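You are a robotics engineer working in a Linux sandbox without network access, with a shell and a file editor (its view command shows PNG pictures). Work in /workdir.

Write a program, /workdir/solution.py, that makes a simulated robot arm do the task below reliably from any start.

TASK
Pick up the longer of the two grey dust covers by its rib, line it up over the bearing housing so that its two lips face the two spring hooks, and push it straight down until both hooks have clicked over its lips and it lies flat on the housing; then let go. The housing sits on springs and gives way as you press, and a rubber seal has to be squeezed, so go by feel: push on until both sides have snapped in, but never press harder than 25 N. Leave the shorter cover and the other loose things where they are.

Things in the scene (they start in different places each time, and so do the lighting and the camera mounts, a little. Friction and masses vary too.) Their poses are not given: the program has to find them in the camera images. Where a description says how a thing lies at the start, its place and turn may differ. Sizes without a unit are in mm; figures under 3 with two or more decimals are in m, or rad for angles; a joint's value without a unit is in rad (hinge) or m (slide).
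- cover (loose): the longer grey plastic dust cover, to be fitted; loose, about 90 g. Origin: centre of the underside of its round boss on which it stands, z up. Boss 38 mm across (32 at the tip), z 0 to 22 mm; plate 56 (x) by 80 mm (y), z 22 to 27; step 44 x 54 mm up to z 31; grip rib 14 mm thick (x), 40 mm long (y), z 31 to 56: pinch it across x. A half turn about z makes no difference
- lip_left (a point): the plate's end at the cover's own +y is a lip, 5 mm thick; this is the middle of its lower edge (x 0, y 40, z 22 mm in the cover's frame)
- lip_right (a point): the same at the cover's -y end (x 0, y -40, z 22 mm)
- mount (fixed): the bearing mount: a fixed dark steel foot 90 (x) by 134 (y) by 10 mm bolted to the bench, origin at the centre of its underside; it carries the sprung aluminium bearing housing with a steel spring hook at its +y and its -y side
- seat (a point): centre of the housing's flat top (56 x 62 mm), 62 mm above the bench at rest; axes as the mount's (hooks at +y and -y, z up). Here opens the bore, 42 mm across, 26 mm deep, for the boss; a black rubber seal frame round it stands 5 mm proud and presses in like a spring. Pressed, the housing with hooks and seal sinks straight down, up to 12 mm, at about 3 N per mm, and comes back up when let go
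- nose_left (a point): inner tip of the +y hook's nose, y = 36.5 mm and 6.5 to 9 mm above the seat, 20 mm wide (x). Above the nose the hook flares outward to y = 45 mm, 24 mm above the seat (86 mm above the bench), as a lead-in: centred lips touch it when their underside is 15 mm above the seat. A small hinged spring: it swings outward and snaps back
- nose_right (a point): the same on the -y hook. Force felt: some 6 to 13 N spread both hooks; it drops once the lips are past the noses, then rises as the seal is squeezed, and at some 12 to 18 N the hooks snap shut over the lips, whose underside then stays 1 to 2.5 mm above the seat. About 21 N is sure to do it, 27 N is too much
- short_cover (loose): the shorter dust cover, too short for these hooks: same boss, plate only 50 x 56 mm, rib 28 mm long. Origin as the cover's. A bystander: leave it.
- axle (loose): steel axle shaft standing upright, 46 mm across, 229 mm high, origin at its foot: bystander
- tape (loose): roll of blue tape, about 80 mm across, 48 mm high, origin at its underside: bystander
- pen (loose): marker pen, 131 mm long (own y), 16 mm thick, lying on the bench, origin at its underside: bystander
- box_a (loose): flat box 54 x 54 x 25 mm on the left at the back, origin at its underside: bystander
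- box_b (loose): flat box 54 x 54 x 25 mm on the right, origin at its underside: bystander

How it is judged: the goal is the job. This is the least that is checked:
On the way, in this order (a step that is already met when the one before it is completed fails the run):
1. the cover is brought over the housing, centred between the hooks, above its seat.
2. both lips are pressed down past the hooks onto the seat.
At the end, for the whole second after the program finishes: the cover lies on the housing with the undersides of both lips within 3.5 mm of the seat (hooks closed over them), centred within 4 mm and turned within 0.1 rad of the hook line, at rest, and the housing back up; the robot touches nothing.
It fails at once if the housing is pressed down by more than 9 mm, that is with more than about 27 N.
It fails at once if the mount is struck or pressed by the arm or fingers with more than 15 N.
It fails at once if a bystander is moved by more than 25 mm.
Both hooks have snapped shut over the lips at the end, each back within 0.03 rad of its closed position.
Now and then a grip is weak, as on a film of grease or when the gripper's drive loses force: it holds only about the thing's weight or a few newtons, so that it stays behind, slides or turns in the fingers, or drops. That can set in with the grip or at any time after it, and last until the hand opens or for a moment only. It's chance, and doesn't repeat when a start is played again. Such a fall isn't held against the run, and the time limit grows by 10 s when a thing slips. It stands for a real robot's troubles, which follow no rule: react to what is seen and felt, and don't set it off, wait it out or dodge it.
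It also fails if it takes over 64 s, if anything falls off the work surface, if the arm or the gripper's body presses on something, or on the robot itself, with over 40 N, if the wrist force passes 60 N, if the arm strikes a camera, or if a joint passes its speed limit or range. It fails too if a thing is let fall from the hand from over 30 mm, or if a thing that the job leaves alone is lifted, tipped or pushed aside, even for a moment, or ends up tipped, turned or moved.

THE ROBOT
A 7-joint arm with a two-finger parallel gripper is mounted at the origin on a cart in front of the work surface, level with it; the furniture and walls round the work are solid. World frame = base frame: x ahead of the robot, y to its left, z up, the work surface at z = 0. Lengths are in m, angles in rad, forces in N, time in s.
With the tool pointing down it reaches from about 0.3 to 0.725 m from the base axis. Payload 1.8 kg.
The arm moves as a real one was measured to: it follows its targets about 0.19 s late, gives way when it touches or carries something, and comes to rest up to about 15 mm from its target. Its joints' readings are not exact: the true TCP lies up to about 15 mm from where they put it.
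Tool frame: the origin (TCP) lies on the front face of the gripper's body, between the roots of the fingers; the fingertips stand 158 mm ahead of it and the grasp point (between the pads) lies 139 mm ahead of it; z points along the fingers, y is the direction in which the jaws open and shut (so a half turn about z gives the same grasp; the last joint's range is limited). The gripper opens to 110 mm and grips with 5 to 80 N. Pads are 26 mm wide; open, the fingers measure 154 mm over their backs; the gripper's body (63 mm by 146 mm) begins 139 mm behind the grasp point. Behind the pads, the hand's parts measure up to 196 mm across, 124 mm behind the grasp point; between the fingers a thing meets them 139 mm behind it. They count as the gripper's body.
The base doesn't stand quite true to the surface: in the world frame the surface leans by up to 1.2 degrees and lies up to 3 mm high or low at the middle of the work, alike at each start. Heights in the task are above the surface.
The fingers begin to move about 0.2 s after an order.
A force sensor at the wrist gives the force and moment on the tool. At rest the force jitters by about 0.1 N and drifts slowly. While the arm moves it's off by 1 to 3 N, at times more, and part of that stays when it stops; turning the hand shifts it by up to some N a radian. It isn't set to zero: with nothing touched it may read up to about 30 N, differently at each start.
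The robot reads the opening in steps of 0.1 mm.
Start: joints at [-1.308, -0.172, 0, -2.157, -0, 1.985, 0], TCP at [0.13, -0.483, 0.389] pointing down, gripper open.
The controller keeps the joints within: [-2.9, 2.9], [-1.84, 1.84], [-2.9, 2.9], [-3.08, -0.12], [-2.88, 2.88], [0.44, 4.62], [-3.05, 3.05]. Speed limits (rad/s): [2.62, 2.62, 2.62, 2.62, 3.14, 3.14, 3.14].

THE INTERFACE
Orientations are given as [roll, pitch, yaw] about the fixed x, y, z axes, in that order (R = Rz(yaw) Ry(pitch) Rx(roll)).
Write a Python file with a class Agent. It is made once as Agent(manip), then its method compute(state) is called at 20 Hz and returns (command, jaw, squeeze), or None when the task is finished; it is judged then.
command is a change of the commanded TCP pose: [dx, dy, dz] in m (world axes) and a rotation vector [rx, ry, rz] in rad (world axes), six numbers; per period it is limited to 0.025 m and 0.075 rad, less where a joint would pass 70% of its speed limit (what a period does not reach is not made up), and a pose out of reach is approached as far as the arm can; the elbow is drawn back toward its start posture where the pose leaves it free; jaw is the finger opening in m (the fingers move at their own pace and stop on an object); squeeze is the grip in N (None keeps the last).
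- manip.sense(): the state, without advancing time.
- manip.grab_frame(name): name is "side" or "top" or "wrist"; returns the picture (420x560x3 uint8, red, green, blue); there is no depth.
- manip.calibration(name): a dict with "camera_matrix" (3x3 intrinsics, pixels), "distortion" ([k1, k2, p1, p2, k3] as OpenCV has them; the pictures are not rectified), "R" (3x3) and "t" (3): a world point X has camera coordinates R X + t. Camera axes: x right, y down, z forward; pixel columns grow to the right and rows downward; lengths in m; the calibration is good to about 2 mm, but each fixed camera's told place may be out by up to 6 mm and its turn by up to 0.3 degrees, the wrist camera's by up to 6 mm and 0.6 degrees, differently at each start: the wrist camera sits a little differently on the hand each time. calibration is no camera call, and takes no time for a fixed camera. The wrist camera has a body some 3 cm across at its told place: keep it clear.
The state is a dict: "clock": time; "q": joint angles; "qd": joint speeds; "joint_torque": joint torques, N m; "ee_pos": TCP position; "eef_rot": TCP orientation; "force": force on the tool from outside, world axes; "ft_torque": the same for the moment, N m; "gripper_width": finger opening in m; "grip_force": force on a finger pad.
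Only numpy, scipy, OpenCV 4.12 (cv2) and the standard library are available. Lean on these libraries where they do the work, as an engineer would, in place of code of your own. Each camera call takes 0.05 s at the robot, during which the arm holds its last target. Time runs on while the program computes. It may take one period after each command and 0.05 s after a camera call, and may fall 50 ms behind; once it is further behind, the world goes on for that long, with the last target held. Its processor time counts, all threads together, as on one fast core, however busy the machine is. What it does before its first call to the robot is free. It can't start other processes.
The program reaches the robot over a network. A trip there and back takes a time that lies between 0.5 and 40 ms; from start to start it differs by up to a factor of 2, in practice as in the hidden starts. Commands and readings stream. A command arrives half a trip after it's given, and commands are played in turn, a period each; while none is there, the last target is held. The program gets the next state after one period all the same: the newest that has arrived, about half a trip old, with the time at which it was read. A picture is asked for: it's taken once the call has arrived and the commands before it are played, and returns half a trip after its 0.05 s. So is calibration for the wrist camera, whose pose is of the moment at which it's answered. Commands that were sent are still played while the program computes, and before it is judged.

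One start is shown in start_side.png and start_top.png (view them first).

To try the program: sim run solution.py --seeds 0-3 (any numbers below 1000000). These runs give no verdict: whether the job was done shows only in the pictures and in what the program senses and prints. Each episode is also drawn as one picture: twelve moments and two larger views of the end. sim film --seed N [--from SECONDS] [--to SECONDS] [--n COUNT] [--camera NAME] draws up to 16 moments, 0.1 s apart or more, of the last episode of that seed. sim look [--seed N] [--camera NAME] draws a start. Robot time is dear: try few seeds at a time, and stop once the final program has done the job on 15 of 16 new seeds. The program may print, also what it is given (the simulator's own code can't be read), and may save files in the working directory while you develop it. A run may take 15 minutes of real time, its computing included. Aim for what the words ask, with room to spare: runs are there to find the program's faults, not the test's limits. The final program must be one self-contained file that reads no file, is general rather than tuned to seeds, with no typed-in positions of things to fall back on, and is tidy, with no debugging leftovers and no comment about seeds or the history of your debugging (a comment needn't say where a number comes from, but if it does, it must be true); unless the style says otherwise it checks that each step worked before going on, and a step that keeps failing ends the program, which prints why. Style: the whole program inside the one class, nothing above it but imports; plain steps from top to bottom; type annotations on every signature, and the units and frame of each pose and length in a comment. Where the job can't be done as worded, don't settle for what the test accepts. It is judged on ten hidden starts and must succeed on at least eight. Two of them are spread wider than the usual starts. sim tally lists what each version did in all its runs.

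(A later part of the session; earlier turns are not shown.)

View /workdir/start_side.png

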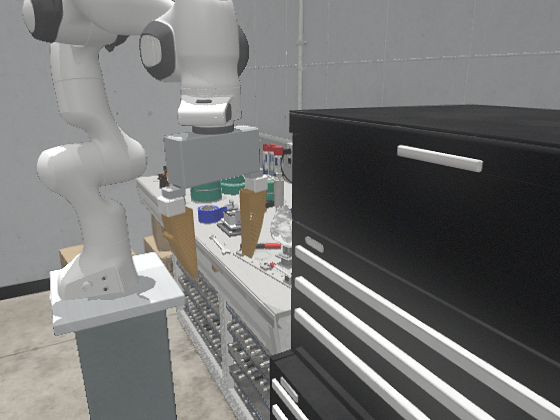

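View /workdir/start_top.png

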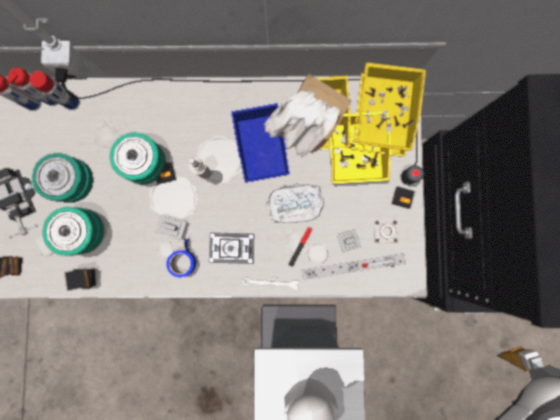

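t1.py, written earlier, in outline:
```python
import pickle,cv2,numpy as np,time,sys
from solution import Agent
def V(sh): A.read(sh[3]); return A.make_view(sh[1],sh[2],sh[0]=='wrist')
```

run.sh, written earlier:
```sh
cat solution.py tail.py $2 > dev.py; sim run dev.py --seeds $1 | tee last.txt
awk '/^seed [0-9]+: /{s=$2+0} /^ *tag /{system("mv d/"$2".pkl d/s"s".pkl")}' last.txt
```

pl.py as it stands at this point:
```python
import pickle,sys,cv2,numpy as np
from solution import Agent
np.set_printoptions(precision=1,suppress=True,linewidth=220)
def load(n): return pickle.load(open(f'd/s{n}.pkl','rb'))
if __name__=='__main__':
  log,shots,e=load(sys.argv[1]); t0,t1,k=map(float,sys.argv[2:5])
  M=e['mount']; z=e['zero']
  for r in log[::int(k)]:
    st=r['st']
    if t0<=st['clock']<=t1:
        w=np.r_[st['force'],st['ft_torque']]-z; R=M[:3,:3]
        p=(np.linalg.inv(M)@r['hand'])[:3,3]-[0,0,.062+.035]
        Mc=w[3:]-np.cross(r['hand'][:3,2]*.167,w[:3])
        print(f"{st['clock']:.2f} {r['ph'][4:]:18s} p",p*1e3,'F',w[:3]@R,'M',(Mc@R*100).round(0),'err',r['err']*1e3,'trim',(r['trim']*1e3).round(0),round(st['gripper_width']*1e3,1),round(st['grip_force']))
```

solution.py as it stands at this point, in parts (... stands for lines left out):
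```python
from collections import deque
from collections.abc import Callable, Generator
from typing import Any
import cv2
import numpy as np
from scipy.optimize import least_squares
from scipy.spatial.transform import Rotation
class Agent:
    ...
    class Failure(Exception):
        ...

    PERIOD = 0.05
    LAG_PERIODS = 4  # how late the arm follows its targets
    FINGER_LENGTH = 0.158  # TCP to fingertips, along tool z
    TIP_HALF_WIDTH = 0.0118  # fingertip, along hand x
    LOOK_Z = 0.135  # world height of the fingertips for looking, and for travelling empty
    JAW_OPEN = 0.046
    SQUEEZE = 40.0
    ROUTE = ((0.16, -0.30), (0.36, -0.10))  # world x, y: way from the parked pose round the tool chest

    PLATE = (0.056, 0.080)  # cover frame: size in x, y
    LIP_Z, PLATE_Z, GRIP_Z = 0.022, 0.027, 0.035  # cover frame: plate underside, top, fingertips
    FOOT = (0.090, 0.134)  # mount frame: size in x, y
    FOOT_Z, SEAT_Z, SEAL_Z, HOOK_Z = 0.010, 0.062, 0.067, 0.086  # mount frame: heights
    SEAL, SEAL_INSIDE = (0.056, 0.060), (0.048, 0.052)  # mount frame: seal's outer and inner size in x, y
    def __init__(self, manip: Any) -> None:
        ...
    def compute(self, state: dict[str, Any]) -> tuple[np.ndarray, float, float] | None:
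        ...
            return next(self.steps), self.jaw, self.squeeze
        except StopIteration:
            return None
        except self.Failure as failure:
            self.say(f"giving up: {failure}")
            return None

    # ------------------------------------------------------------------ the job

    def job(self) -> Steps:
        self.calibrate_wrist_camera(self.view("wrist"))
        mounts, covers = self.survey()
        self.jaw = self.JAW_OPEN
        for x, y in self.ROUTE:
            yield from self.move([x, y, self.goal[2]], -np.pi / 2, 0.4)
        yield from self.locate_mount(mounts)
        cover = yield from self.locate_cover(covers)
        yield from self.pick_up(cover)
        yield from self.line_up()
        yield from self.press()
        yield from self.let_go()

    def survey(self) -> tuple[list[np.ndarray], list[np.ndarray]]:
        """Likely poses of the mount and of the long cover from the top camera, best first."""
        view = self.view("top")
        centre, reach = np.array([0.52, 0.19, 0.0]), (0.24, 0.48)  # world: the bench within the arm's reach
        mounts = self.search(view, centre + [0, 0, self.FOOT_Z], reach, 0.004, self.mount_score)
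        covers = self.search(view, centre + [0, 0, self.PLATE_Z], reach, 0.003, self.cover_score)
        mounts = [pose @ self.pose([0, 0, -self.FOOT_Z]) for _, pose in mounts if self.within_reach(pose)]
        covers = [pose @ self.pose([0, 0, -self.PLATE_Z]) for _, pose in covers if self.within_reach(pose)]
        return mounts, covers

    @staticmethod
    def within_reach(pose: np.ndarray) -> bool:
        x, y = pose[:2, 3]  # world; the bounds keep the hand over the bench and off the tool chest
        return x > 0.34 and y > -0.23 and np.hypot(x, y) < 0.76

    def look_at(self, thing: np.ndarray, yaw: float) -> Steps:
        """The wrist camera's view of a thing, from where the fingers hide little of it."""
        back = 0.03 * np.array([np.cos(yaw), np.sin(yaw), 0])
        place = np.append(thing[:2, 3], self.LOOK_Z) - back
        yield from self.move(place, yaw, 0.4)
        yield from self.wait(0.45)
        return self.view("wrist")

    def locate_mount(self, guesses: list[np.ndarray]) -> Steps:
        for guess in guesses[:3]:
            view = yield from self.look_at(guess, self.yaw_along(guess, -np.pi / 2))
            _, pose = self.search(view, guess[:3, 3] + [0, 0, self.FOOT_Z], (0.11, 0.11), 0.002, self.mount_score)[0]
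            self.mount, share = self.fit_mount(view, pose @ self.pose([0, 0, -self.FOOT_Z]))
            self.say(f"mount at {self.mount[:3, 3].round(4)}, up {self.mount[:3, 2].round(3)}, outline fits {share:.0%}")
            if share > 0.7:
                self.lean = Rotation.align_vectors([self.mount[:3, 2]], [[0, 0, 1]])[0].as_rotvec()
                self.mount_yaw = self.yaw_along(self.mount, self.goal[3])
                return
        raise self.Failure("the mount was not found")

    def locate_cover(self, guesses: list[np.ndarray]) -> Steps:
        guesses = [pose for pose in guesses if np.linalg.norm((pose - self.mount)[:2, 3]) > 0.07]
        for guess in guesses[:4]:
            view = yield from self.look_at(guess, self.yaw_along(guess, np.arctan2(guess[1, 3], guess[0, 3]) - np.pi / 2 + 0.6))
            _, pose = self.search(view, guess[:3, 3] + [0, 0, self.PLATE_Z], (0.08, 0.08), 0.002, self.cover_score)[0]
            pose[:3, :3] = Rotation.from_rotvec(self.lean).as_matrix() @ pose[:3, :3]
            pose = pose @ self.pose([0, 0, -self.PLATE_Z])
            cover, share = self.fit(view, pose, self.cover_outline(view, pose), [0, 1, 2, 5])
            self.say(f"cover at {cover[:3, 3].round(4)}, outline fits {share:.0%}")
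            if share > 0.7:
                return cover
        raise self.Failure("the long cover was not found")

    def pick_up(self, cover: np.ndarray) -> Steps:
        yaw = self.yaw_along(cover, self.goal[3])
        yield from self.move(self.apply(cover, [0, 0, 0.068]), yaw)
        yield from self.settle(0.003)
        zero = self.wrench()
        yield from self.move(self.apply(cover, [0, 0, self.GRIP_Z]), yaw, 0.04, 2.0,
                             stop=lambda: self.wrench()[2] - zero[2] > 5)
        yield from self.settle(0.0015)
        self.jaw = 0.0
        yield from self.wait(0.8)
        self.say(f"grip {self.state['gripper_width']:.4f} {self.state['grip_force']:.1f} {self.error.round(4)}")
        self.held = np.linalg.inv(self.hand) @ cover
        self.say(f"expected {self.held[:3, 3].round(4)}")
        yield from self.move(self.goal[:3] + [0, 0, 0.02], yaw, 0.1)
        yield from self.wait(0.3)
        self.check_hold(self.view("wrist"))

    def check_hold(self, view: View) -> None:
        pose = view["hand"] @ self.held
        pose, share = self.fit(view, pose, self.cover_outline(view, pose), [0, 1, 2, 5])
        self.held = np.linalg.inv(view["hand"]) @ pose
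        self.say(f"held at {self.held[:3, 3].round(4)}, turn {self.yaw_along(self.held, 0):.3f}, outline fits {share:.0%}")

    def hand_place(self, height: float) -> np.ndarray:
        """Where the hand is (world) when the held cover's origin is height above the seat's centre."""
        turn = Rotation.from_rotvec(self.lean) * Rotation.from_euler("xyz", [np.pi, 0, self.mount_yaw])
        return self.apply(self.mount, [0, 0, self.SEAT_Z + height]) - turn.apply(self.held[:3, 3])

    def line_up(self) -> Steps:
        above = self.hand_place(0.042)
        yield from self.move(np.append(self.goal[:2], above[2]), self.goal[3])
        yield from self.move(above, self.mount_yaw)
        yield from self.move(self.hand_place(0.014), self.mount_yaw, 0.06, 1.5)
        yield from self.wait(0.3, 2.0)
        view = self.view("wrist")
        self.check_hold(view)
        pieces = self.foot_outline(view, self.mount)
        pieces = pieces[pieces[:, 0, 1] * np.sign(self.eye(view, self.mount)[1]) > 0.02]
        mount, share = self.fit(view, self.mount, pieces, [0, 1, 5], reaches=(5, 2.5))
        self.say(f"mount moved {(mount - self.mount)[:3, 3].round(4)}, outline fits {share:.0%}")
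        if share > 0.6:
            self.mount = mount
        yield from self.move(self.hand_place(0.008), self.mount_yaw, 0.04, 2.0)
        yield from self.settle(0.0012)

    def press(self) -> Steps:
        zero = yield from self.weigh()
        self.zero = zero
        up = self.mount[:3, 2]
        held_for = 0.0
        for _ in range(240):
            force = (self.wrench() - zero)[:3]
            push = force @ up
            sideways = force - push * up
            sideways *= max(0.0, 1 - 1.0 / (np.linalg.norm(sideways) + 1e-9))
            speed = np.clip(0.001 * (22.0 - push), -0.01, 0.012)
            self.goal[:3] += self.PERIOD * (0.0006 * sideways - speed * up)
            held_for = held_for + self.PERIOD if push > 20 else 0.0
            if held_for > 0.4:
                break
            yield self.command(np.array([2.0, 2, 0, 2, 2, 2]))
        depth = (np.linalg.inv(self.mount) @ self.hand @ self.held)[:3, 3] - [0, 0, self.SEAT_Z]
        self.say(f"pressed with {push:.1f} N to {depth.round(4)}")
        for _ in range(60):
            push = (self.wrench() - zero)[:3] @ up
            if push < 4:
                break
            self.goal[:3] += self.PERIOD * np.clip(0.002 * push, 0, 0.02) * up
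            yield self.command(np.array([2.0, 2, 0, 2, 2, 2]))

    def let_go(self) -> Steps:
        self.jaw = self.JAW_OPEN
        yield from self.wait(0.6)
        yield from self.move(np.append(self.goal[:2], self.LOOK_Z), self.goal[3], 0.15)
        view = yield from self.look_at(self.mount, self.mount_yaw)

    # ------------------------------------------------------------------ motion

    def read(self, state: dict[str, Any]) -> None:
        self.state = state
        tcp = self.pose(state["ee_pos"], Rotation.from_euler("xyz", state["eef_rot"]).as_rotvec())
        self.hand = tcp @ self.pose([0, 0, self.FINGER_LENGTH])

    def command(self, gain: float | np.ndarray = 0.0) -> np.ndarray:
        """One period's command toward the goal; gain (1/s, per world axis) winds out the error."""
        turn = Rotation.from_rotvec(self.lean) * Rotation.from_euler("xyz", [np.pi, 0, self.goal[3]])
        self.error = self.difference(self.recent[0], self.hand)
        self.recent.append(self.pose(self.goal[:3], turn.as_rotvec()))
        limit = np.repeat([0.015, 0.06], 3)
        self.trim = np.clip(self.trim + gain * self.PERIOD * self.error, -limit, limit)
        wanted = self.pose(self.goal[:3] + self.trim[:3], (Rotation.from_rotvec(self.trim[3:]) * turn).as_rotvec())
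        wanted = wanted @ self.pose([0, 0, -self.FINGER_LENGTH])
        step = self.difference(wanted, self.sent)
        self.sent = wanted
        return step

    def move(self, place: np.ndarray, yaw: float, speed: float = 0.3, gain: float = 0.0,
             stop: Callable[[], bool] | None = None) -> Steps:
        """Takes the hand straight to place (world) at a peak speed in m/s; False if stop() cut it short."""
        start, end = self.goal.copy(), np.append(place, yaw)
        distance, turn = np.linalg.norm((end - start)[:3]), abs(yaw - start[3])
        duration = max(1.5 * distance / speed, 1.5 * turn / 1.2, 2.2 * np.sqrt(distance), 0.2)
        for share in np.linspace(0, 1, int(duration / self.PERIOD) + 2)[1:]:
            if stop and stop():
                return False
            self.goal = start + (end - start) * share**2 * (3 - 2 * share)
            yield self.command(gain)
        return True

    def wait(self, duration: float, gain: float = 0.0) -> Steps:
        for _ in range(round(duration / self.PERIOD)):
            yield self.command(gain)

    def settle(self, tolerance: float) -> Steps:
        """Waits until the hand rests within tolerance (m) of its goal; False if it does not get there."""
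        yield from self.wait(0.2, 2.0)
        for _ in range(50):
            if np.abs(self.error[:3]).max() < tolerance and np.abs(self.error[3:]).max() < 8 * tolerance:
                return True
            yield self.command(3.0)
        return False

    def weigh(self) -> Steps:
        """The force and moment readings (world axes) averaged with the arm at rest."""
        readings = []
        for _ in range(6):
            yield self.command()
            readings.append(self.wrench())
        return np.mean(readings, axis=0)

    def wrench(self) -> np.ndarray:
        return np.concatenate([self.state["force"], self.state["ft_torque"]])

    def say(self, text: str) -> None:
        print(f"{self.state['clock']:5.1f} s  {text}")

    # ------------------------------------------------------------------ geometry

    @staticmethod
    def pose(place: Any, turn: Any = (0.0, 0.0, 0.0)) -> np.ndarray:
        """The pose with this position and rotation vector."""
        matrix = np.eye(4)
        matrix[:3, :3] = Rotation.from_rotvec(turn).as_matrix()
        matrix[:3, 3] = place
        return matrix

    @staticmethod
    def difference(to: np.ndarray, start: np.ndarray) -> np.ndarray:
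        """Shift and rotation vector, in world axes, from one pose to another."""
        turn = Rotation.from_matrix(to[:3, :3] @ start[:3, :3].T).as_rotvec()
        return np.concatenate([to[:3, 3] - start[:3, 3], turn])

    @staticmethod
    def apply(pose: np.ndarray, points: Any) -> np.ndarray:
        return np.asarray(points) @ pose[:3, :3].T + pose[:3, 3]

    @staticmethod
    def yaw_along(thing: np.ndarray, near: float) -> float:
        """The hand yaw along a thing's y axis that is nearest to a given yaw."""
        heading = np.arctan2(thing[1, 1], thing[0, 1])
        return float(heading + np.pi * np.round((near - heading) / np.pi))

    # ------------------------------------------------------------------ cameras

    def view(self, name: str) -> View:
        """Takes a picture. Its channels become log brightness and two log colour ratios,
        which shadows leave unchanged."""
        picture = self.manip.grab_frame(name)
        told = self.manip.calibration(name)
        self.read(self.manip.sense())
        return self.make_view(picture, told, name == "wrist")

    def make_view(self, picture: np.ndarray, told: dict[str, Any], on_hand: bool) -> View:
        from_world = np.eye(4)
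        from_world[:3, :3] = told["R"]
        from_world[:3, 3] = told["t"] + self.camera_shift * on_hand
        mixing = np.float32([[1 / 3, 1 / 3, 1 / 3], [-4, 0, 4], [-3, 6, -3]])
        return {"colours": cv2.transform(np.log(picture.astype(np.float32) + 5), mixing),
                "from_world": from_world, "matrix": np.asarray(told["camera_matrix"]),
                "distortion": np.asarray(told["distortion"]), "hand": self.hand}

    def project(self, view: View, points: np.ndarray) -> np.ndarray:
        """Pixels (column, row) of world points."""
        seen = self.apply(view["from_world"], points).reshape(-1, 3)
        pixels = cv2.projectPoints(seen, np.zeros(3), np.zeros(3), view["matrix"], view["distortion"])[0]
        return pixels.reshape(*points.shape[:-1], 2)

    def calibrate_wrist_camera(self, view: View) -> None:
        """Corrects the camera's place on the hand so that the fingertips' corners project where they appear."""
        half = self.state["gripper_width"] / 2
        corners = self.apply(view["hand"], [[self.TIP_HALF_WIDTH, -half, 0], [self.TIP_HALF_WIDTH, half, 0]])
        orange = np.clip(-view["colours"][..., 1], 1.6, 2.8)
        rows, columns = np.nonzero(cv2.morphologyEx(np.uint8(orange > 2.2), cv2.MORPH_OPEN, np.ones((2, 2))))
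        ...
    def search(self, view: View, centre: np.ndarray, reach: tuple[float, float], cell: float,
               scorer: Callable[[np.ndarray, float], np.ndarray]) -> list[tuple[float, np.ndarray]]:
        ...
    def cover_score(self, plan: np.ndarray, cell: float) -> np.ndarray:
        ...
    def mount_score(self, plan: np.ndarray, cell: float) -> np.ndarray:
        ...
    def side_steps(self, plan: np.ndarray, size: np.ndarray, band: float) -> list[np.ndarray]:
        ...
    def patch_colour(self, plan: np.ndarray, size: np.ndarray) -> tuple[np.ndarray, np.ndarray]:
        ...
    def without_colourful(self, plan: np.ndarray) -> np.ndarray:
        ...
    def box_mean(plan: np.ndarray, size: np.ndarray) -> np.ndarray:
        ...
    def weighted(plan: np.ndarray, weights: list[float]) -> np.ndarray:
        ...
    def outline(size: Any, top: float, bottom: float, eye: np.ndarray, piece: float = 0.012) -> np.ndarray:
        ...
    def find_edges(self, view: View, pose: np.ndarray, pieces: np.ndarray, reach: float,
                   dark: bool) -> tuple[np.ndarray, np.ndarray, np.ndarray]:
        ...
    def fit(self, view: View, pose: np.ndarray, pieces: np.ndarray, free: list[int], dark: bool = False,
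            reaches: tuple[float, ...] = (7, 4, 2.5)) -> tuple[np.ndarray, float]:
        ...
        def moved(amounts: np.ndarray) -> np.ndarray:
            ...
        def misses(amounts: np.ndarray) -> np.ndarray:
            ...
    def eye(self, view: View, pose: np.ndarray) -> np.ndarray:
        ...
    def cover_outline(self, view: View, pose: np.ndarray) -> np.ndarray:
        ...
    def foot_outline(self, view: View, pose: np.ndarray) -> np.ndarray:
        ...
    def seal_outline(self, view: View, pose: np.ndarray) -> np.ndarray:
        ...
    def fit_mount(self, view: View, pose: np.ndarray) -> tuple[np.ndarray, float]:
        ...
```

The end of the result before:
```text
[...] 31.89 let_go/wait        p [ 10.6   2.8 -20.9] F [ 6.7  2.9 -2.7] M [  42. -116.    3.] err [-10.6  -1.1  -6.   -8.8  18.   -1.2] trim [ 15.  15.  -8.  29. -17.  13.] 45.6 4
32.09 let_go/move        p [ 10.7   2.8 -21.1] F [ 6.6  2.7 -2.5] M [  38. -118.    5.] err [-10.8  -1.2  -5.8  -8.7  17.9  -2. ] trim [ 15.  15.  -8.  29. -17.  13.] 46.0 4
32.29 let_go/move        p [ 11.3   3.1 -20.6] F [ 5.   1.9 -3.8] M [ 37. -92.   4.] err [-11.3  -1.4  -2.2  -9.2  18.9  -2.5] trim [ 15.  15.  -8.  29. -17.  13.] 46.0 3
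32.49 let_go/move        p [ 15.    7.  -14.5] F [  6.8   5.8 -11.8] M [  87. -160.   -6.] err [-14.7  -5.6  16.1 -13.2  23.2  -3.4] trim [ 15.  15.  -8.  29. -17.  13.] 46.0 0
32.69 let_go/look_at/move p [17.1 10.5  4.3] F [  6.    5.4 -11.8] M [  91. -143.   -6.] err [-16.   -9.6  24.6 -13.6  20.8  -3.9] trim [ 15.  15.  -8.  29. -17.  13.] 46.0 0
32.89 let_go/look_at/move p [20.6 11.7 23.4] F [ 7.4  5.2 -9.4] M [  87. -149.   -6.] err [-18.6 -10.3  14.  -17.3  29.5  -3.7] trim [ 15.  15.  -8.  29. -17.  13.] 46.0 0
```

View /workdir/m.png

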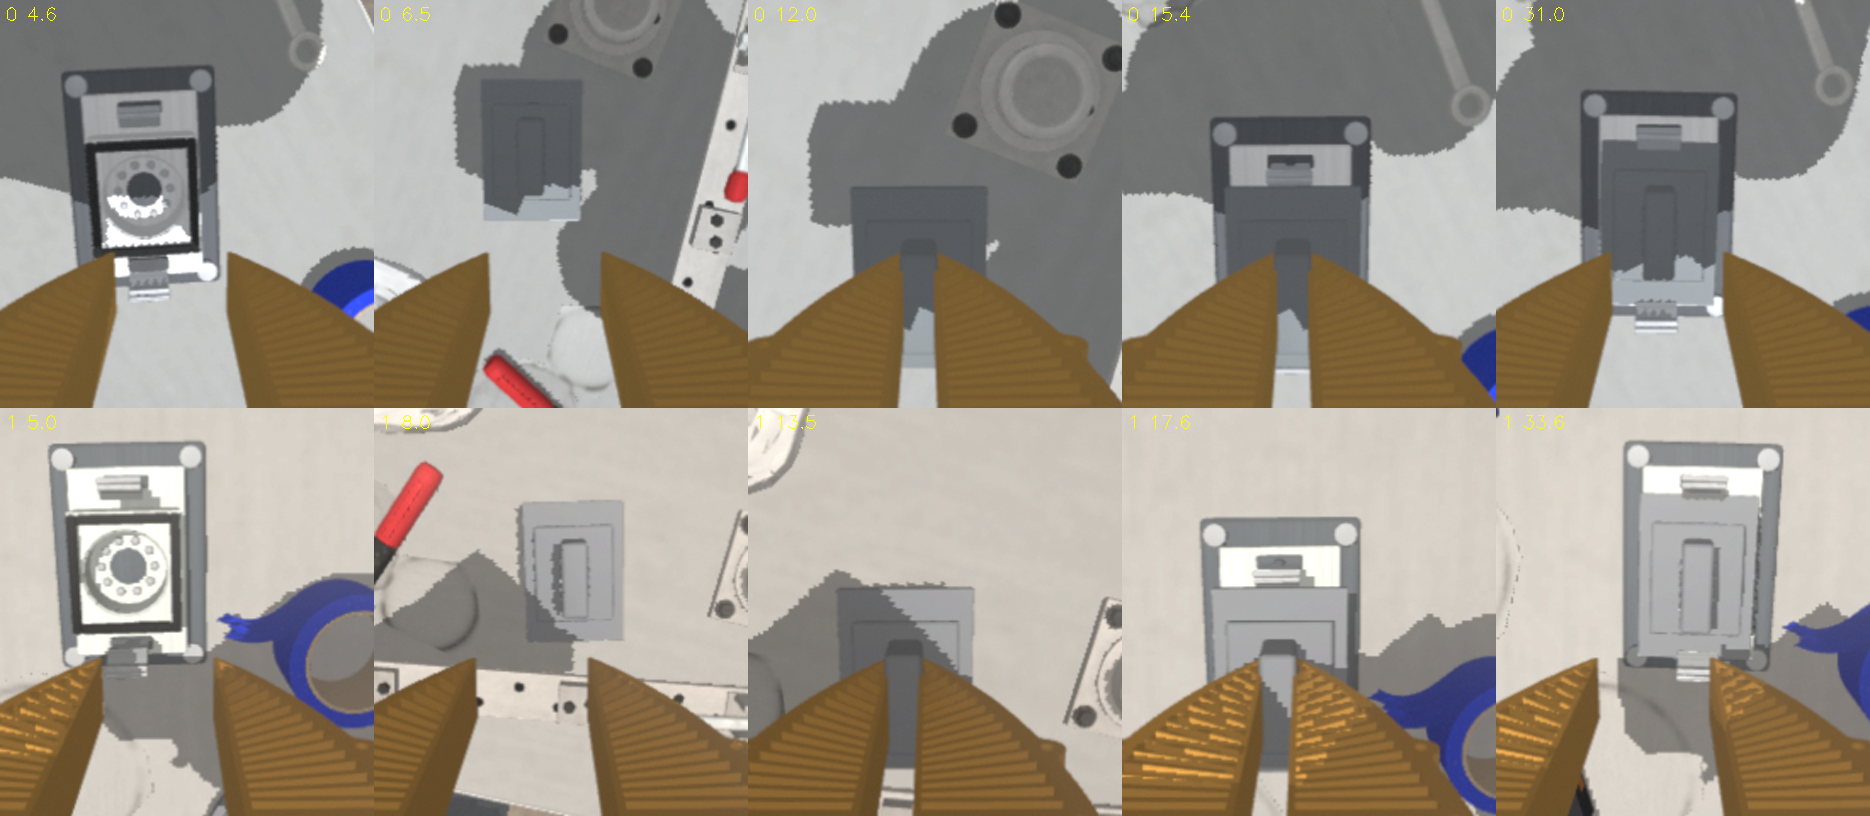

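```bash
cd /workdir; cat > t3.py <<'E'
from pl import *
np.set_printoptions(precision=4)
import t1
A=t1.A
o=[]
for n in sys.argv[1:]:
    log,sh,e=load(n); A.camera_shift=e['camera_shift']
    for s in (sh[2],sh[-1]):
        v=t1.V(s); m,f=A.fit_mount(v,e['mount']); 
        if A.eye(v,m)[1]<0: m=m@A.pose([0,0,0],[0,0,np.pi])
        print(n,m[:3,3],m[:3,2],f,A.eye(v,m))
        x,y=np.meshgrid(np.arange(-.03,.03,.0002),np.arange(-.075,.075,.0002))
        im=cv2.remap(s[1],np.float32(A.project(v,A.apply(m,np.dstack([x,y,0*x+.086])))),None,cv2.INTER_CUBIC)[...,::-1].copy()
        for yy in(-45,-36.5,36.5,45): cv2.line(im,(0,int(375+yy*5)),(70,int(375+yy*5)),(0,0,255))
        o.append(im)
cv2.imwrite('m.png',np.hstack(o))
E
python3 t3.py 0 1; python3 pl.py 0 15 31 8
```

View /workdir/m.png

```text
0 [ 0.488   0.197  -0.0033] [-0.0337  0.0323  0.9989] 0.9516129032258065 [0.004  0.0607 0.3507]
0 [ 0.4872  0.1986 -0.0003] [-0.0733 -0.0155  0.9972] 0.5272727272727272 [-0.0055  0.0364  0.3391]
1 [0.5529 0.2556 0.0003] [-0.0364  0.0251  0.999 ] 0.9545454545454546 [0.0196 0.0498 0.3457]
1 [0.5515 0.2559 0.0026] [-0.0828  0.0338  0.996 ] 0.676923076923077 [-0.02    0.0506  0.3373]
15.27 line_up/wait       p [ 2.4  9.6 16.1] F [ -0.5  -6.9 -21.8] M [-121.   22.   -0.] err [  5.3   1.    1.3  -0.4 -17.4   6.2] trim [  9.   4.   2.  -3. -15. -10.] 11.9 40
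15.72 line_up/move       p [-1.   5.8 16. ] F [ -1.   -7.4 -21.2] M [-115.   15.   -1.] err [ 0.7 -0.6  0.2 -0.8 -5.   1.9] trim [ 10.   4.   3.  -3. -22.  -7.] 11.9 40
16.12 line_up/move       p [-2.7  2.5  8.6] F [ -0.5  -7.  -21.4] M [-120.   22.   -2.] err [-1.6 -0.6 -3.4 -0.2  0.   0.5] trim [ 10.   4.   1.  -4. -23.  -7.] 11.9 40
16.52 line_up/move       p [-3.1 -0.1  2.9] F [  1.5  -4.3 -10.8] M [-73. -22.   2.] err [ -2.    0.1 -12.5   2.1   3.8   0.5] trim [  8.   3.  -5.  -3. -22.  -6.] 11.9 40
16.93 line_up/settle/wait p [-2.9 -0.3 -0.8] F [ 2.4 -1.6 -1.7] M [-39. -60.   5.] err [ -1.3   1.4 -17.4   3.7   7.    1.4] trim [  7.   4. -15.  -0. -18.  -5.] 11.9 40
17.32 line_up/settle     p [-2.8 -0.3 -1.4] F [ 2.7 -1.3 -0.5] M [-37. -53.   1.] err [ -1.2   1.4 -16.8   3.9   8.1   0.9] trim [  6.   6. -15.   4.  -9.  -4.] 11.9 40
17.73 line_up/settle     p [-2.8 -0.3 -1.5] F [ 2.8 -1.2 -0.4] M [-39. -48.   1.] err [ -1.2   1.4 -16.8   4.6   8.3   0.5] trim [  4.   7. -15.   9.   1.  -3.] 11.9 40
18.12 line_up/settle     p [-2.7 -0.3 -1.5] F [ 2.4 -1.3 -0.2] M [-39. -45.   2.] err [ -1.2   1.4 -16.8   5.    8.4   0.5] trim [  3.   9. -15.  15.  11.  -3.] 11.9 40
18.52 line_up/settle     p [-2.6 -0.2 -1.6] F [ 1.3 -0.9  0. ] M [-37. -27.   3.] err [ -1.    1.3 -16.7   1.1   6.6   7. ] trim [  2.  11. -15.  18.  20.   2.] 11.9 40
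18.93 line_up/settle     p [-2.6 -0.3 -1.7] F [ 0.8 -0.3  0. ] M [-18. -23.   2.] err [ -1.1   1.3 -16.6  -0.8   5.3   4.9] trim [  0.  12. -15.  18.  27.  10.] 11.9 40
19.32 line_up/settle     p [-2.7 -0.3 -1.7] F [ 0.5 -0.1 -0.1] M [-5. -9. -1.] err [ -1.1   1.3 -16.6  -0.2   3.2   0.5] trim [ -1.  14. -15.  17.  33.  13.] 11.9 40
19.73 press/weigh        p [-2.7 -0.4 -1.7] F [0.  0.  0.1] M [-0. -1.  1.] err [ -1.2   1.2 -16.6   1.1   0.9  -0. ] trim [ -2.  14. -15.  17.  34.  13.] 11.9 40
20.12 press              p [-2.6 -0.4 -1.9] F [-0.2  0.1  1.1] M [-1.  7.  1.] err [ -1.1   1.2 -18.1   1.2   0.2  -0.1] trim [ -2.  15. -15.  18.  34.  13.] 11.9 40
20.52 press              p [-2.5 -0.3 -2.7] F [-0.8  0.1  2.8] M [-4.  7.  1.] err [ -0.8   1.1 -22.2   1.4  -1.1   0. ] trim [ -3.  15. -15.  19.  34.  13.] 11.9 40
20.93 press              p [-2.5 -0.2 -3.4] F [-0.7 -0.1  4.2] M [-11.  18.  -1.] err [ -0.6   1.  -26.3   1.5  -2.5  -0. ] trim [ -4.  15. -15.  20.  32.  13.] 11.9 40
21.32 press              p [-2.4 -0.3 -4.2] F [-0.1  0.7  6.8] M [7. 6. 1.] err [ -0.5   0.8 -30.2   1.4  -3.1  -0.1] trim [ -4.  15. -15.  21.  30.  13.] 11.9 40
21.73 press              p [-2.5 -0.3 -5.1] F [0.6 1.6 9.3] M [ 27. -12.   2.] err [ -0.4   0.6 -34.1   1.4  -3.5  -0.2] trim [ -4.  15. -15.  23.  27.  13.] 11.9 40
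22.12 press              p [-2.4 -0.4 -6. ] F [ 1.3  2.7 11.8] M [ 43. -26.   5.] err [ -0.4   0.4 -37.9   1.4  -3.7  -0.3] trim [ -5.  15. -15.  24.  24.  13.] 11.9 40
22.52 press              p [-2.3 -0.4 -7.2] F [ 1.9  3.3 14.7] M [ 58. -38.   3.] err [ -0.6  -0.1 -40.8   0.3  -1.7  -0.3] trim [ -5.  15. -15.  24.  22.  12.] 11.9 41
22.93 press              p [-2.3 -0.4 -7.8] F [ 2.3  4.1 17.7] M [ 72. -52.   3.] err [ -1.   -0.6 -43.1  -0.2  -0.7  -0.3] trim [ -6.  15. -15.  24.  21.  12.] 11.9 41
23.32 press              p [-2.3 -0.5 -7.8] F [ 2.6  4.2 18.8] M [ 69. -47.   5.] err [ -1.8  -1.2 -44.8  -1.1   1.2  -0.4] trim [ -7.  14. -15.  24.  21.  12.] 11.9 41
23.73 press              p [-2.1 -0.3 -7.9] F [ 2.3  4.  19.3] M [ 50. -42.   2.] err [ -2.3  -1.7 -46.   -3.    5.   -0.6] trim [ -8.  13. -15.  22.  24.  11.] 11.9 41
24.12 press              p [-2.  -0.2 -8. ] F [ 1.8  3.2 19.1] M [ 36. -38.   4.] err [ -2.8  -2.1 -47.   -4.2   7.   -0.2] trim [-11.  11. -15.  19.  29.  11.] 11.9 41
24.52 press              p [-1.9  0.  -8.1] F [ 1.6  2.5 19.5] M [ 17. -29.   2.] err [ -3.1  -2.4 -48.   -4.5   7.5  -0. ] trim [-13.   9. -15.  16.  35.  11.] 11.9 41
24.93 press              p [-1.8  0.2 -8.2] F [ 1.6  1.6 19.6] M [  1. -17.   3.] err [ -3.3  -2.5 -48.9  -4.6   7.7  -0.1] trim [-15.   7. -15.  12.  41.  11.] 11.9 41
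25.32 press              p [-1.8  0.3 -8.2] F [ 1.9  1.1 19.6] M [ -8. -22.   2.] err [ -3.6  -2.5 -49.8  -5.2   7.4  -0.5] trim [-15.   5. -15.   8.  47.  11.] 11.9 41
25.73 press              p [-1.9  0.4 -8.3] F [ 2.2  0.8 20. ] M [-16. -34.   3.] err [ -3.8  -2.4 -50.7  -5.7   7.   -0.7] trim [-15.   3. -15.   3.  53.  10.] 11.9 42
26.12 press              p [-1.9  0.5 -8.3] F [ 2.6  0.5 20. ] M [-21. -43.   3.] err [ -4.1  -2.3 -51.6  -5.7   7.   -0.7] trim [-15.   2. -15.  -1.  58.   9.] 11.9 42
26.52 press              p [-1.9  0.6 -8.4] F [ 2.9  0.4 20.4] M [-26. -49.   4.] err [ -4.4  -2.1 -52.3  -5.6   6.9  -0.5] trim [-15.  -0. -15.  -6.  60.   9.] 11.9 42
26.93 press              p [-1.9  0.6 -8.4] F [ 3.   0.3 20.7] M [-32. -49.   4.] err [ -4.8  -2.  -53.   -5.6   6.9  -0.6] trim [-15.  -2. -15. -10.  60.   9.] 11.9 42
27.32 press              p [-1.9  0.7 -8.3] F [ 2.  -1.2 17.3] M [-51. -37.   3.] err [ -5.1  -1.7 -45.2  -5.5   6.9  -0.6] trim [-15.  -3. -15. -15.  60.   8.] 11.9 42
27.73 press              p [-1.9  0.7 -7.4] F [ 1.2 -2.6 12.7] M [-82.  -8.  -0.] err [ -5.3  -1.4 -38.1  -5.5   7.2  -0.6] trim [-15.  -5. -15. -19.  60.   8.] 11.9 42
28.12 press              p [-1.9  0.9 -5.9] F [ 0.1 -4.3  8.7] M [-99.  15.  -0.] err [ -5.5  -1.  -31.6  -5.2   7.1  -0.5] trim [-15.  -6. -15. -23.  60.   7.] 11.9 42
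28.52 press              p [-2.   0.9 -4.6] F [-1.  -5.   5.1] M [-119.   30.   -1.] err [ -5.7  -0.8 -26.2  -3.9   4.9  -0.4] trim [-15.  -6. -15. -27.  60.   7.] 11.9 42
28.93 let_go/wait        p [-2.1  0.9 -3.8] F [-1.5 -5.8  3.4] M [-122.   40.   -2.] err [ -5.9  -0.7 -22.8  -3.1   3.4  -0.3] trim [-15.  -7. -15. -28.  60.   7.] 11.9 42
29.32 let_go/wait        p [ 10.9   9.7 -21.1] F [ 0.7 -7.1 -5.7] M [-114.    6.   -1.] err [  9.1   1.9  -5.2  15.6 -38.   -7.3] trim [-15.  -7. -15. -28.  60.   7.] 45.9 7
29.73 let_go/move        p [ 10.8   9.8 -17.9] F [  0.7  -8.6 -15.1] M [-142.   20.    2.] err [  9.1   1.9   5.2  16.1 -38.1  -7.2] trim [-15.  -7. -15. -28.  60.   7.] 46.0 3
30.12 let_go/look_at/move p [11.3 16.6  8.8] F [ -0.1  -6.8 -19.8] M [-121.   27.    2.] err [ 13.6   6.9  29.2  30.1 -59.6  -0.9] trim [-15.  -7. -15. -28.  60.   7.] 46.0 0
30.52 let_go/look_at/wait p [ 6.8  4.5 26.6] F [ -0.5  -6.3 -20.5] M [-126.   19.    1.] err [ 20.4  16.9  15.2  26.8 -48.1  -9.9] trim [-15.  -7. -15. -28.  60.   7.] 46.0 0
30.93 let_go/look_at/wait p [  3.5 -10.   23.6] F [ -0.4  -6.7 -20.7] M [-123.   24.   -0.] err [ 16.3  12.3  18.2  28.9 -51.8 -20.4] trim [-15.  -7. -15. -28.  60.   7.] 46.0 0
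```

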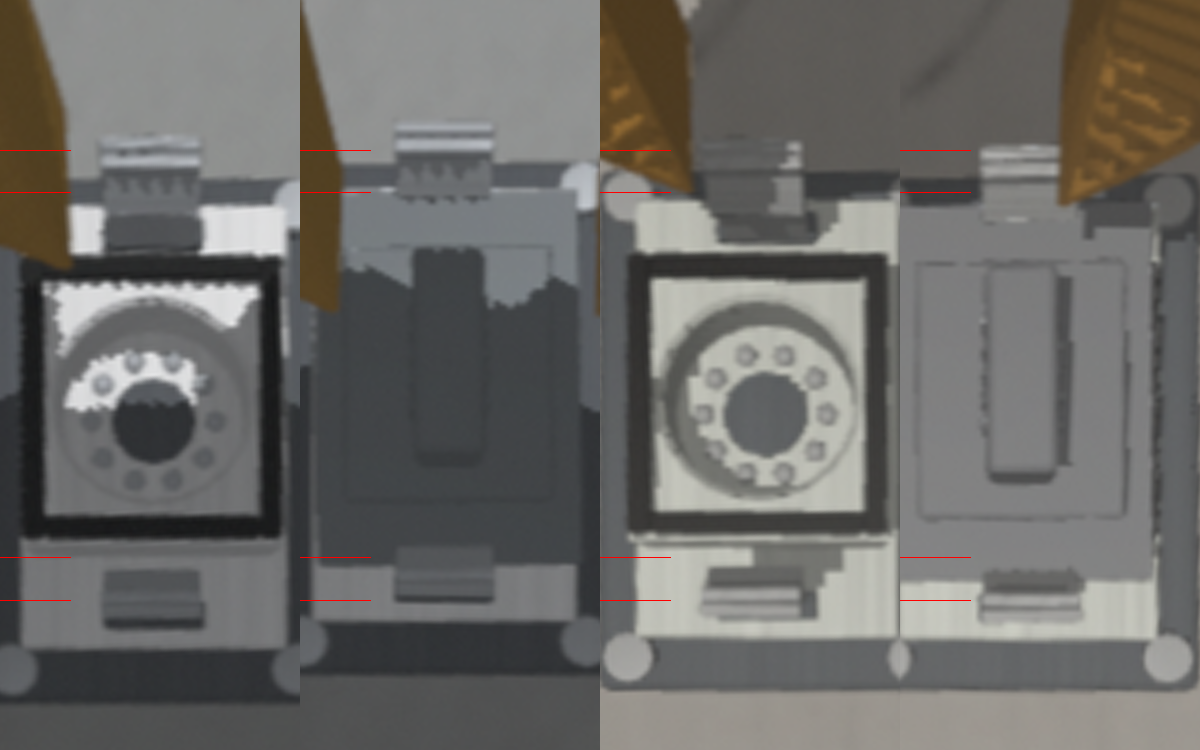

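```bash
cd /workdir; python3 - <<'E'
s=open('solution.py').read()
a=s.index("    # ------------------------------------------------------------------ the job"); b=s.index("    # ------------------------------------------------------------------ motion")
job='''    # ------------------------------------------------------------------ the job

    def job(self) -> Steps:
        self.calibrate_wrist_camera(self.view("wrist"))
        mounts, covers = self.survey()
        self.jaw = self.JAW_OPEN
        for x, y in self.ROUTE:
            yield from self.move([x, y, self.goal[2]], -np.pi / 2, 0.4)
        yield from self.locate_mount(mounts)
        covers = [pose for pose in covers if np.linalg.norm((pose - self.mount)[:2, 3]) > 0.07]

        for _ in range(4):
            try:
                cover = yield from self.locate_cover(covers)
                yield from self.pick_up(cover)
                yield from self.carry()
                yield from self.insert()
                break
            except self.Slip as slip:
                self.say(f"slip: {slip}")
                covers = [self.hand @ self.held]
                yield from self.let_go()
        else:
            raise self.Failure("the cover keeps slipping")

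        for _ in range(3):
            yield from self.let_go()
            if (yield from self.hooks_shut()):
                self.say("done: both hooks are shut over the lips")
                return
            yield from self.press_again()
        yield from self.let_go()
        raise self.Failure("a hook does not seem to snap shut")

    def survey(self) -> tuple[list[np.ndarray], list[np.ndarray]]:
        """Likely poses of the mount and of the long cover from the top camera, best first."""
        view = self.view("top")
        centre, reach = np.array([0.52, 0.19, 0.0]), (0.24, 0.48)  # world: the bench within the arm's reach
        mounts = self.search(view, centre + [0, 0, self.FOOT_Z], reach, 0.004, self.mount_score)
        covers = self.search(view, centre + [0, 0, self.PLATE_Z], reach, 0.003, self.cover_score)
        mounts = [pose @ self.pose([0, 0, -self.FOOT_Z]) for _, pose in mounts if self.within_reach(pose)]
        covers = [pose @ self.pose([0, 0, -self.PLATE_Z]) for _, pose in covers if self.within_reach(pose)]
        return mounts, covers

    @staticmethod
    def within_reach(pose: np.ndarray) -> bool:
        x, y = pose[:2, 3]  # world; the bounds keep the hand over the bench and off the tool chest
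        return x > 0.34 and y > -0.23 and np.hypot(x, y) < 0.76

    def look_at(self, thing: np.ndarray, yaw: float) -> Steps:
        """The wrist camera's view of a thing, from where the fingers hide little of it."""
        back = 0.03 * np.array([np.cos(yaw), np.sin(yaw), 0])
        self.trim[:] = 0
        yield from self.move(np.append(thing[:2, 3], self.LOOK_Z) - back, yaw, 0.4)
        yield from self.wait(0.45)
        return self.view("wrist")

    def locate_mount(self, guesses: list[np.ndarray]) -> Steps:
        for guess in guesses[:3]:
            view = yield from self.look_at(guess, self.yaw_along(guess, -np.pi / 2))
            _, pose = self.search(view, guess[:3, 3] + [0, 0, self.FOOT_Z], (0.11, 0.11), 0.002, self.mount_score)[0]
            self.mount, share = self.fit_mount(view, pose @ self.pose([0, 0, -self.FOOT_Z]))
            self.say(f"mount at {self.mount[:3, 3].round(4)}, up {self.mount[:3, 2].round(3)}, outline fits {share:.0%}")
            if share > 0.7:
                self.first_look = (view, self.mount, self.goal.copy())
                self.lean = Rotation.align_vectors([self.mount[:3, 2]], [[0, 0, 1]])[0].as_rotvec()
                self.mount_yaw = self.yaw_along(self.mount, self.goal[3])
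                return
        raise self.Failure("the mount was not found")

    def locate_cover(self, guesses: list[np.ndarray]) -> Steps:
        for guess in guesses[:4]:
            view = yield from self.look_at(guess, self.grip_yaw(guess))
            _, pose = self.search(view, np.append(guess[:2, 3], self.PLATE_Z), (0.09, 0.09), 0.002, self.cover_score)[0]
            pose[:3, :3] = Rotation.from_rotvec(self.lean).as_matrix() @ pose[:3, :3]
            pose = pose @ self.pose([0, 0, -self.PLATE_Z])
            cover, share = self.fit(view, pose, self.cover_outline(view, pose), [0, 1, 2, 5])
            self.say(f"cover at {cover[:3, 3].round(4)}, outline fits {share:.0%}")
            if share > 0.7:
                return cover
        raise self.Failure("the long cover was not found")

    def grip_yaw(self, cover: np.ndarray) -> float:
        """The hand yaw along the rib that needs the least turning and keeps the last joint in range."""
        bearing = np.arctan2(cover[1, 3], cover[0, 3])
        yaw = self.yaw_along(cover, self.goal[3])
        return yaw + np.pi if bearing - yaw > 2.75 else yaw

    def pick_up(self, cover: np.ndarray) -> Steps:
        yaw = self.grip_yaw(cover)
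        grip = self.apply(cover, [0, 0, self.GRIP_Z])
        yield from self.move(self.apply(cover, [0, 0, 0.07]), yaw)
        yield from self.settle(0.003)
        self.zero = self.state["force"]
        yield from self.move(grip, yaw, 0.04, 2.0, stop=self.touching)
        yield from self.settle(0.002)
        self.jaw, self.squeeze = 0.0, self.SQUEEZE
        yield from self.wait(0.7)
        self.held = np.linalg.inv(self.hand) @ cover  # the cover's pose in the hand frame
        if not self.holding():
            raise self.Slip("the fingers did not close on the rib")
        view = self.view("wrist")
        pose, share = self.fit(view, cover, self.cover_outline(view, cover), [0, 1, 5])
        self.say(f"expected {self.held[:3, 3].round(4)}")
        self.held = np.linalg.inv(view["hand"]) @ pose
        self.say(f"held at {self.held[:3, 3].round(4)}, turn {self.yaw_along(self.held, 0):.3f}, outline fits {share:.0%}")
        if share < 0.6:
            raise self.Slip("the cover is not seen between the fingers")

        yield from self.move(grip + 0.02 * cover[:3, 2], yaw, 0.1)
        yield from self.wait(0.3)
        if self.slide(self.view("wrist")) > 0.006:
            yield from self.move(grip, yaw, 0.05, stop=self.touching)
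            yield from self.wait(0.2)
            raise self.Slip("the cover stayed behind")

    def holding(self) -> bool:
        return 0.008 < self.state["gripper_width"] < 0.017

    def touching(self) -> bool:
        return self.state["force"][2] - self.zero[2] > 5

    def slide(self, view: View) -> float:
        """Measures the cover's pose in the hand anew. Returns how far it has slid, inf if it is not seen there."""
        pose = view["hand"] @ self.held @ self.pose([0, 0, -0.004])
        pose, share = self.fit(view, pose, self.cover_outline(view, pose), [1, 2], reaches=(3.5, 2))
        held = np.linalg.inv(view["hand"]) @ pose
        moved = (held - self.held)[:3, 3]
        self.say(f"slid {moved.round(4)}, outline fits {share:.0%}")
        if not self.holding() or share < 0.6 or moved[2] < -0.005:
            return np.inf
        self.held = held
        return float(np.linalg.norm(moved))

    def hand_place(self, height: float) -> np.ndarray:
        """Where the hand is (world) when the held cover's origin is height above the seat's centre."""
        turn = Rotation.from_rotvec(self.lean) * Rotation.from_euler("xyz", [np.pi, 0, self.mount_yaw])
        return self.apply(self.mount, [0, 0, self.SEAT_Z + height]) - turn.apply(self.held[:3, 3])

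    def cover_height(self) -> float:
        """Height of the held cover's origin above the unpressed seat."""
        return (np.linalg.inv(self.mount) @ self.hand @ self.held)[2, 3] - self.SEAT_Z

    def carry(self) -> Steps:
        above = self.hand_place(0.048)
        for place, yaw in ((np.append(self.goal[:2], above[2]), self.goal[3]), (above, self.mount_yaw)):
            if not (yield from self.move(place, yaw, 0.25, stop=lambda: not self.holding())):
                raise self.Slip("the cover fell on the way")

    def insert(self) -> Steps:
        for _ in range(3):
            yield from self.line_up()
            if (yield from self.press()):
                return
        raise self.Failure("the cover does not go into the housing")

    def line_up(self) -> Steps:
        yield from self.move(self.hand_place(0.028), self.mount_yaw, 0.08, 2.0)
        yield from self.wait(0.3, 2.0)
        yield from self.zero_force()
        yield from self.move(self.hand_place(0.015), self.mount_yaw, 0.05, 2.0, stop=self.touching)
        yield from self.wait(0.3, 2.0)
        view = self.view("wrist")
        self.slide(view)
        pieces = self.foot_outline(view, self.mount)
        pieces = pieces[pieces[:, 0, 1] * np.sign(self.eye(view, self.mount)[1]) > 0.02]
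        mount, share = self.fit(view, self.mount, pieces, [0, 1, 5], dark=True, reaches=(5, 2.5))
        self.say(f"mount moved {(mount - self.mount)[:3, 3].round(4)}, outline fits {share:.0%}")
        if share > 0.6:
            self.mount = mount
        yield from self.move(self.hand_place(0.011), self.mount_yaw, 0.04, 2.0, stop=self.touching)
        yield from self.settle(0.0015)

    def press(self) -> Steps:
        """Pushes down by feel to PRESS and eases off again. True if the cover went all the way."""
        up = self.mount[:3, 2]
        pressed_for, peak = 0.0, 0.0
        for _ in range(160):
            push = (self.state["force"] - self.zero) @ up
            peak = max(peak, push)
            if push > 16 and self.cover_height() < -0.018:
                self.squeeze = self.LOOSE_SQUEEZE  # lets the cover pivot until it lies flat on the seal
            pressed_for += self.PERIOD * (push > self.PRESS - 1)
            if pressed_for > 0.5:
                break
            in_bore = peak > 3 or self.cover_height() < -0.005
            yield self.feel_along(-up * np.clip(0.003 * (self.PRESS - push), -0.03, 0.02 if in_bore else 0.012), in_bore)
        height = self.cover_height()
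        self.say(f"pressed with up to {peak:.1f} N to {height:.4f}")
        for _ in range(60):
            push = (self.state["force"] - self.zero) @ up
            if push < 5:
                break
            yield self.feel_along(up * min(0.004 * push, 0.04), True)
        return height < -0.02

    def feel_along(self, velocity: np.ndarray, guided: bool) -> np.ndarray:
        """One period's command at a velocity (world, m/s). If guided, the hand gives way to side forces."""
        self.goal[:3] += self.PERIOD * velocity
        if not guided:
            return self.command(np.array([2.0, 2, 0, 2, 2, 2]))
        force, up = self.state["force"] - self.zero, self.mount[:3, 2]
        side = force - (force @ up) * up
        self.goal[:3] += self.PERIOD * 0.002 * (side - np.clip(side, -0.7, 0.7))
        return self.command(np.array([0, 0, 0, 1.5, 1.5, 1.5]))

    def let_go(self) -> Steps:
        self.jaw = self.JAW_OPEN
        yield from self.wait(0.5)
        rise = max(self.LOOK_Z - self.goal[2], 0)
        yield from self.move(self.goal[:3] + rise * self.mount[:3, 2], self.goal[3], 0.2)

    def hooks_shut(self) -> Steps:
        """True if both hooks stand where they stood before the cover was put in."""
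        before, mount, goal = self.first_look
        lean, self.lean, self.trim = self.lean, np.zeros(3), np.zeros(6)
        yield from self.move(goal[:3], goal[3])
        yield from self.wait(0.45)
        self.lean = lean
        after = self.view("wrist")
        openings = self.hook_openings(before, after, mount)
        self.say(f"hooks stand open by {openings.round(4)}")
        return bool(np.all(openings < 0.002))

    def hook_openings(self, before: View, after: View, mount: np.ndarray) -> np.ndarray:
        """How far each hook's tip has moved outward between two views from about the same place."""
        cell, profiles = 0.00025, []
        x, y = np.meshgrid(np.linspace(-0.007, 0.007, 15), np.arange(0.036, 0.059, cell))
        for view in (before, after):
            pose, _ = self.fit(view, mount, self.foot_outline(view, mount), [0, 1, 2, 5], dark=True)
            for side in (1, -1):
                strip = self.apply(pose, np.dstack([x, side * y, np.full_like(x, self.HOOK_Z)]))
                strip = cv2.remap(view["colours"][..., 0], np.float32(self.project(view, strip)), None, cv2.INTER_CUBIC)
                profiles.append(np.median(np.diff(strip, axis=0), axis=1))
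        start, stop = round(0.003 / cell), round(0.015 / cell)  # the flare and its tip
        matches = [cv2.matchTemplate(now, then[start:stop], cv2.TM_CCORR_NORMED) for then, now in zip(profiles, profiles[2:])]
        return cell * (np.argmax(matches, axis=1).ravel() - start)

    def press_again(self) -> Steps:
        """Grips the cover where it lies in the housing and presses it once more."""
        self.held = self.pose([0, 0, self.GRIP_Z], [np.pi, 0, 0])
        yield from self.move(self.hand_place(0.02), self.mount_yaw)
        yield from self.settle(0.002)
        yield from self.zero_force()
        yield from self.move(self.hand_place(-0.017), self.mount_yaw, 0.04, 2.0, stop=self.touching)
        self.jaw, self.squeeze = 0.0, self.LOOSE_SQUEEZE
        yield from self.wait(0.7)
        return (yield from self.press())

'''
s=s[:a]+job+s[b:]
a=s.index("    def weigh(self)"); b=s.index("    def say(self")
s=s[:a]+'''    def zero_force(self) -> Steps:
        """Averages the force reading with the arm at rest and touching nothing."""
        readings = []
        for _ in range(6):
            yield self.command()
            readings.append(self.state["force"])
        self.zero = np.mean(readings, axis=0)

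'''+s[b:]
s=s.replace('''    PERIOD =''','''    class Slip(Exception):
        """The cover is not, or no longer, properly in the hand."""

    PERIOD =''').replace("    SQUEEZE = 40.0\n","    SQUEEZE, LOOSE_SQUEEZE = 40.0, 18.0\n    PRESS = 21.3\n")
s=s.replace("np.abs(self.error[:3]).max() < tolerance and np.abs(self.error[3:]).max() < 8 * tolerance","np.all(np.abs(self.error) < tolerance * np.array([1, 1, 2, 8, 8, 12]))")
open('solution.py','w').write(s)
s=open('pl.py').read()
s=s.replace("w=np.r_[st['force'],st['ft_torque']]-z;","w=np.r_[st['force']-z,st['ft_torque']];").replace("Mc=w[3:]-np.cross(r['hand'][:3,2]*.167,w[:3])","Mc=w[3:]")
open('pl.py','w').write(s)
E
cat > t4.py <<'E'
from pl import *
np.set_printoptions(precision=4)
import t1
A=t1.A
for n in sys.argv[1:]:
    log,sh,e=load(n); A.camera_shift=e['camera_shift']
    v=t1.V(sh[4]); A.held=sh[5][4]['held']; 
    v=t1.V(sh[5]); A.slide(v)
    print(A.hook_openings(t1.V(sh[2]),t1.V(sh[-1]),e['mount']))
E
python3 t4.py 0 1 && bash run.sh 0,2
```

```text
 15.4 s  slid [ 0.0003 -0.     -0.001 ], outline fits 100%
[0.     0.0003]
 17.6 s  slid [ 0.     -0.      0.0004], outline fits 88%
[-0.0003  0.0003]
seed 0: ran (26.15 s, 0.9 s of it while the program computed)
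  peaks (forces smoothed over 0.04 s; joint_speed as a share of its limit): {'wrist_N': 19.48, 'joint_speed': 0.58}
  printed:
    tag 217998_5378
      4.9 s  mount at [ 0.488   0.197  -0.0033], up [-0.034  0.032  0.999], outline fits 95%
      6.8 s  cover at [ 0.5218 -0.1504  0.0051], outline fits 100%
     10.2 s  expected [-0.0029  0.0019  0.0354]
     10.2 s  held at [-0.0032  0.0006  0.0354], turn -0.005, outline fits 100%
     10.9 s  slid [-0.0004  0.      0.0021], outline fits 100%
     15.4 s  slid [ 0.0014 -0.     -0.0072], outline fits 75%
     15.4 s  mount moved [-0.0011  0.0015 -0.0001], outline fits 100%
     21.6 s  pressed with up to 20.8 N to -0.0275
     24.8 s  hooks stand open by [ 0.0002 -0.0002]
     24.8 s  done: both hooks are shut over the lips
    shift [ 0.001   0.0031 -0.0067]
seed 2: ran (28.17 s, 0.62 s of it while the program computed)
  peaks (forces smoothed over 0.04 s; joint_speed as a share of its limit): {'wrist_N': 19.73, 'joint_speed': 0.49}
  printed:
    tag 218002_403
      5.1 s  mount at [ 0.5202  0.313  -0.001 ], up [-0.024  0.022  0.999], outline fits 92%
      7.4 s  cover at [ 0.5309 -0.1539  0.0082], outline fits 95%
     10.9 s  expected [0.0004 0.0008 0.0327]
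     10.9 s  held at [-0.0018 -0.0002  0.0327], turn 0.004, outline fits 88%
     11.6 s  slid [-0.0007 -0.      0.0041], outline fits 100%
     16.9 s  slid [ 0.0013  0.     -0.0068], outline fits 100%
     16.9 s  mount moved [-0.0021  0.0004 -0.0001], outline fits 100%
     23.7 s  pressed with up to 20.7 N to -0.0269
     26.9 s  hooks stand open by [ 0.0002 -0.0002]
     26.9 s  done: both hooks are shut over the lips
    shift [ 0.0015  0.0034 -0.0016]
seed 0 drawn, picture: /workdir/pics/film_6_0.png
seed 2 drawn, picture: /workdir/pics/film_6_2.png
2 run
```

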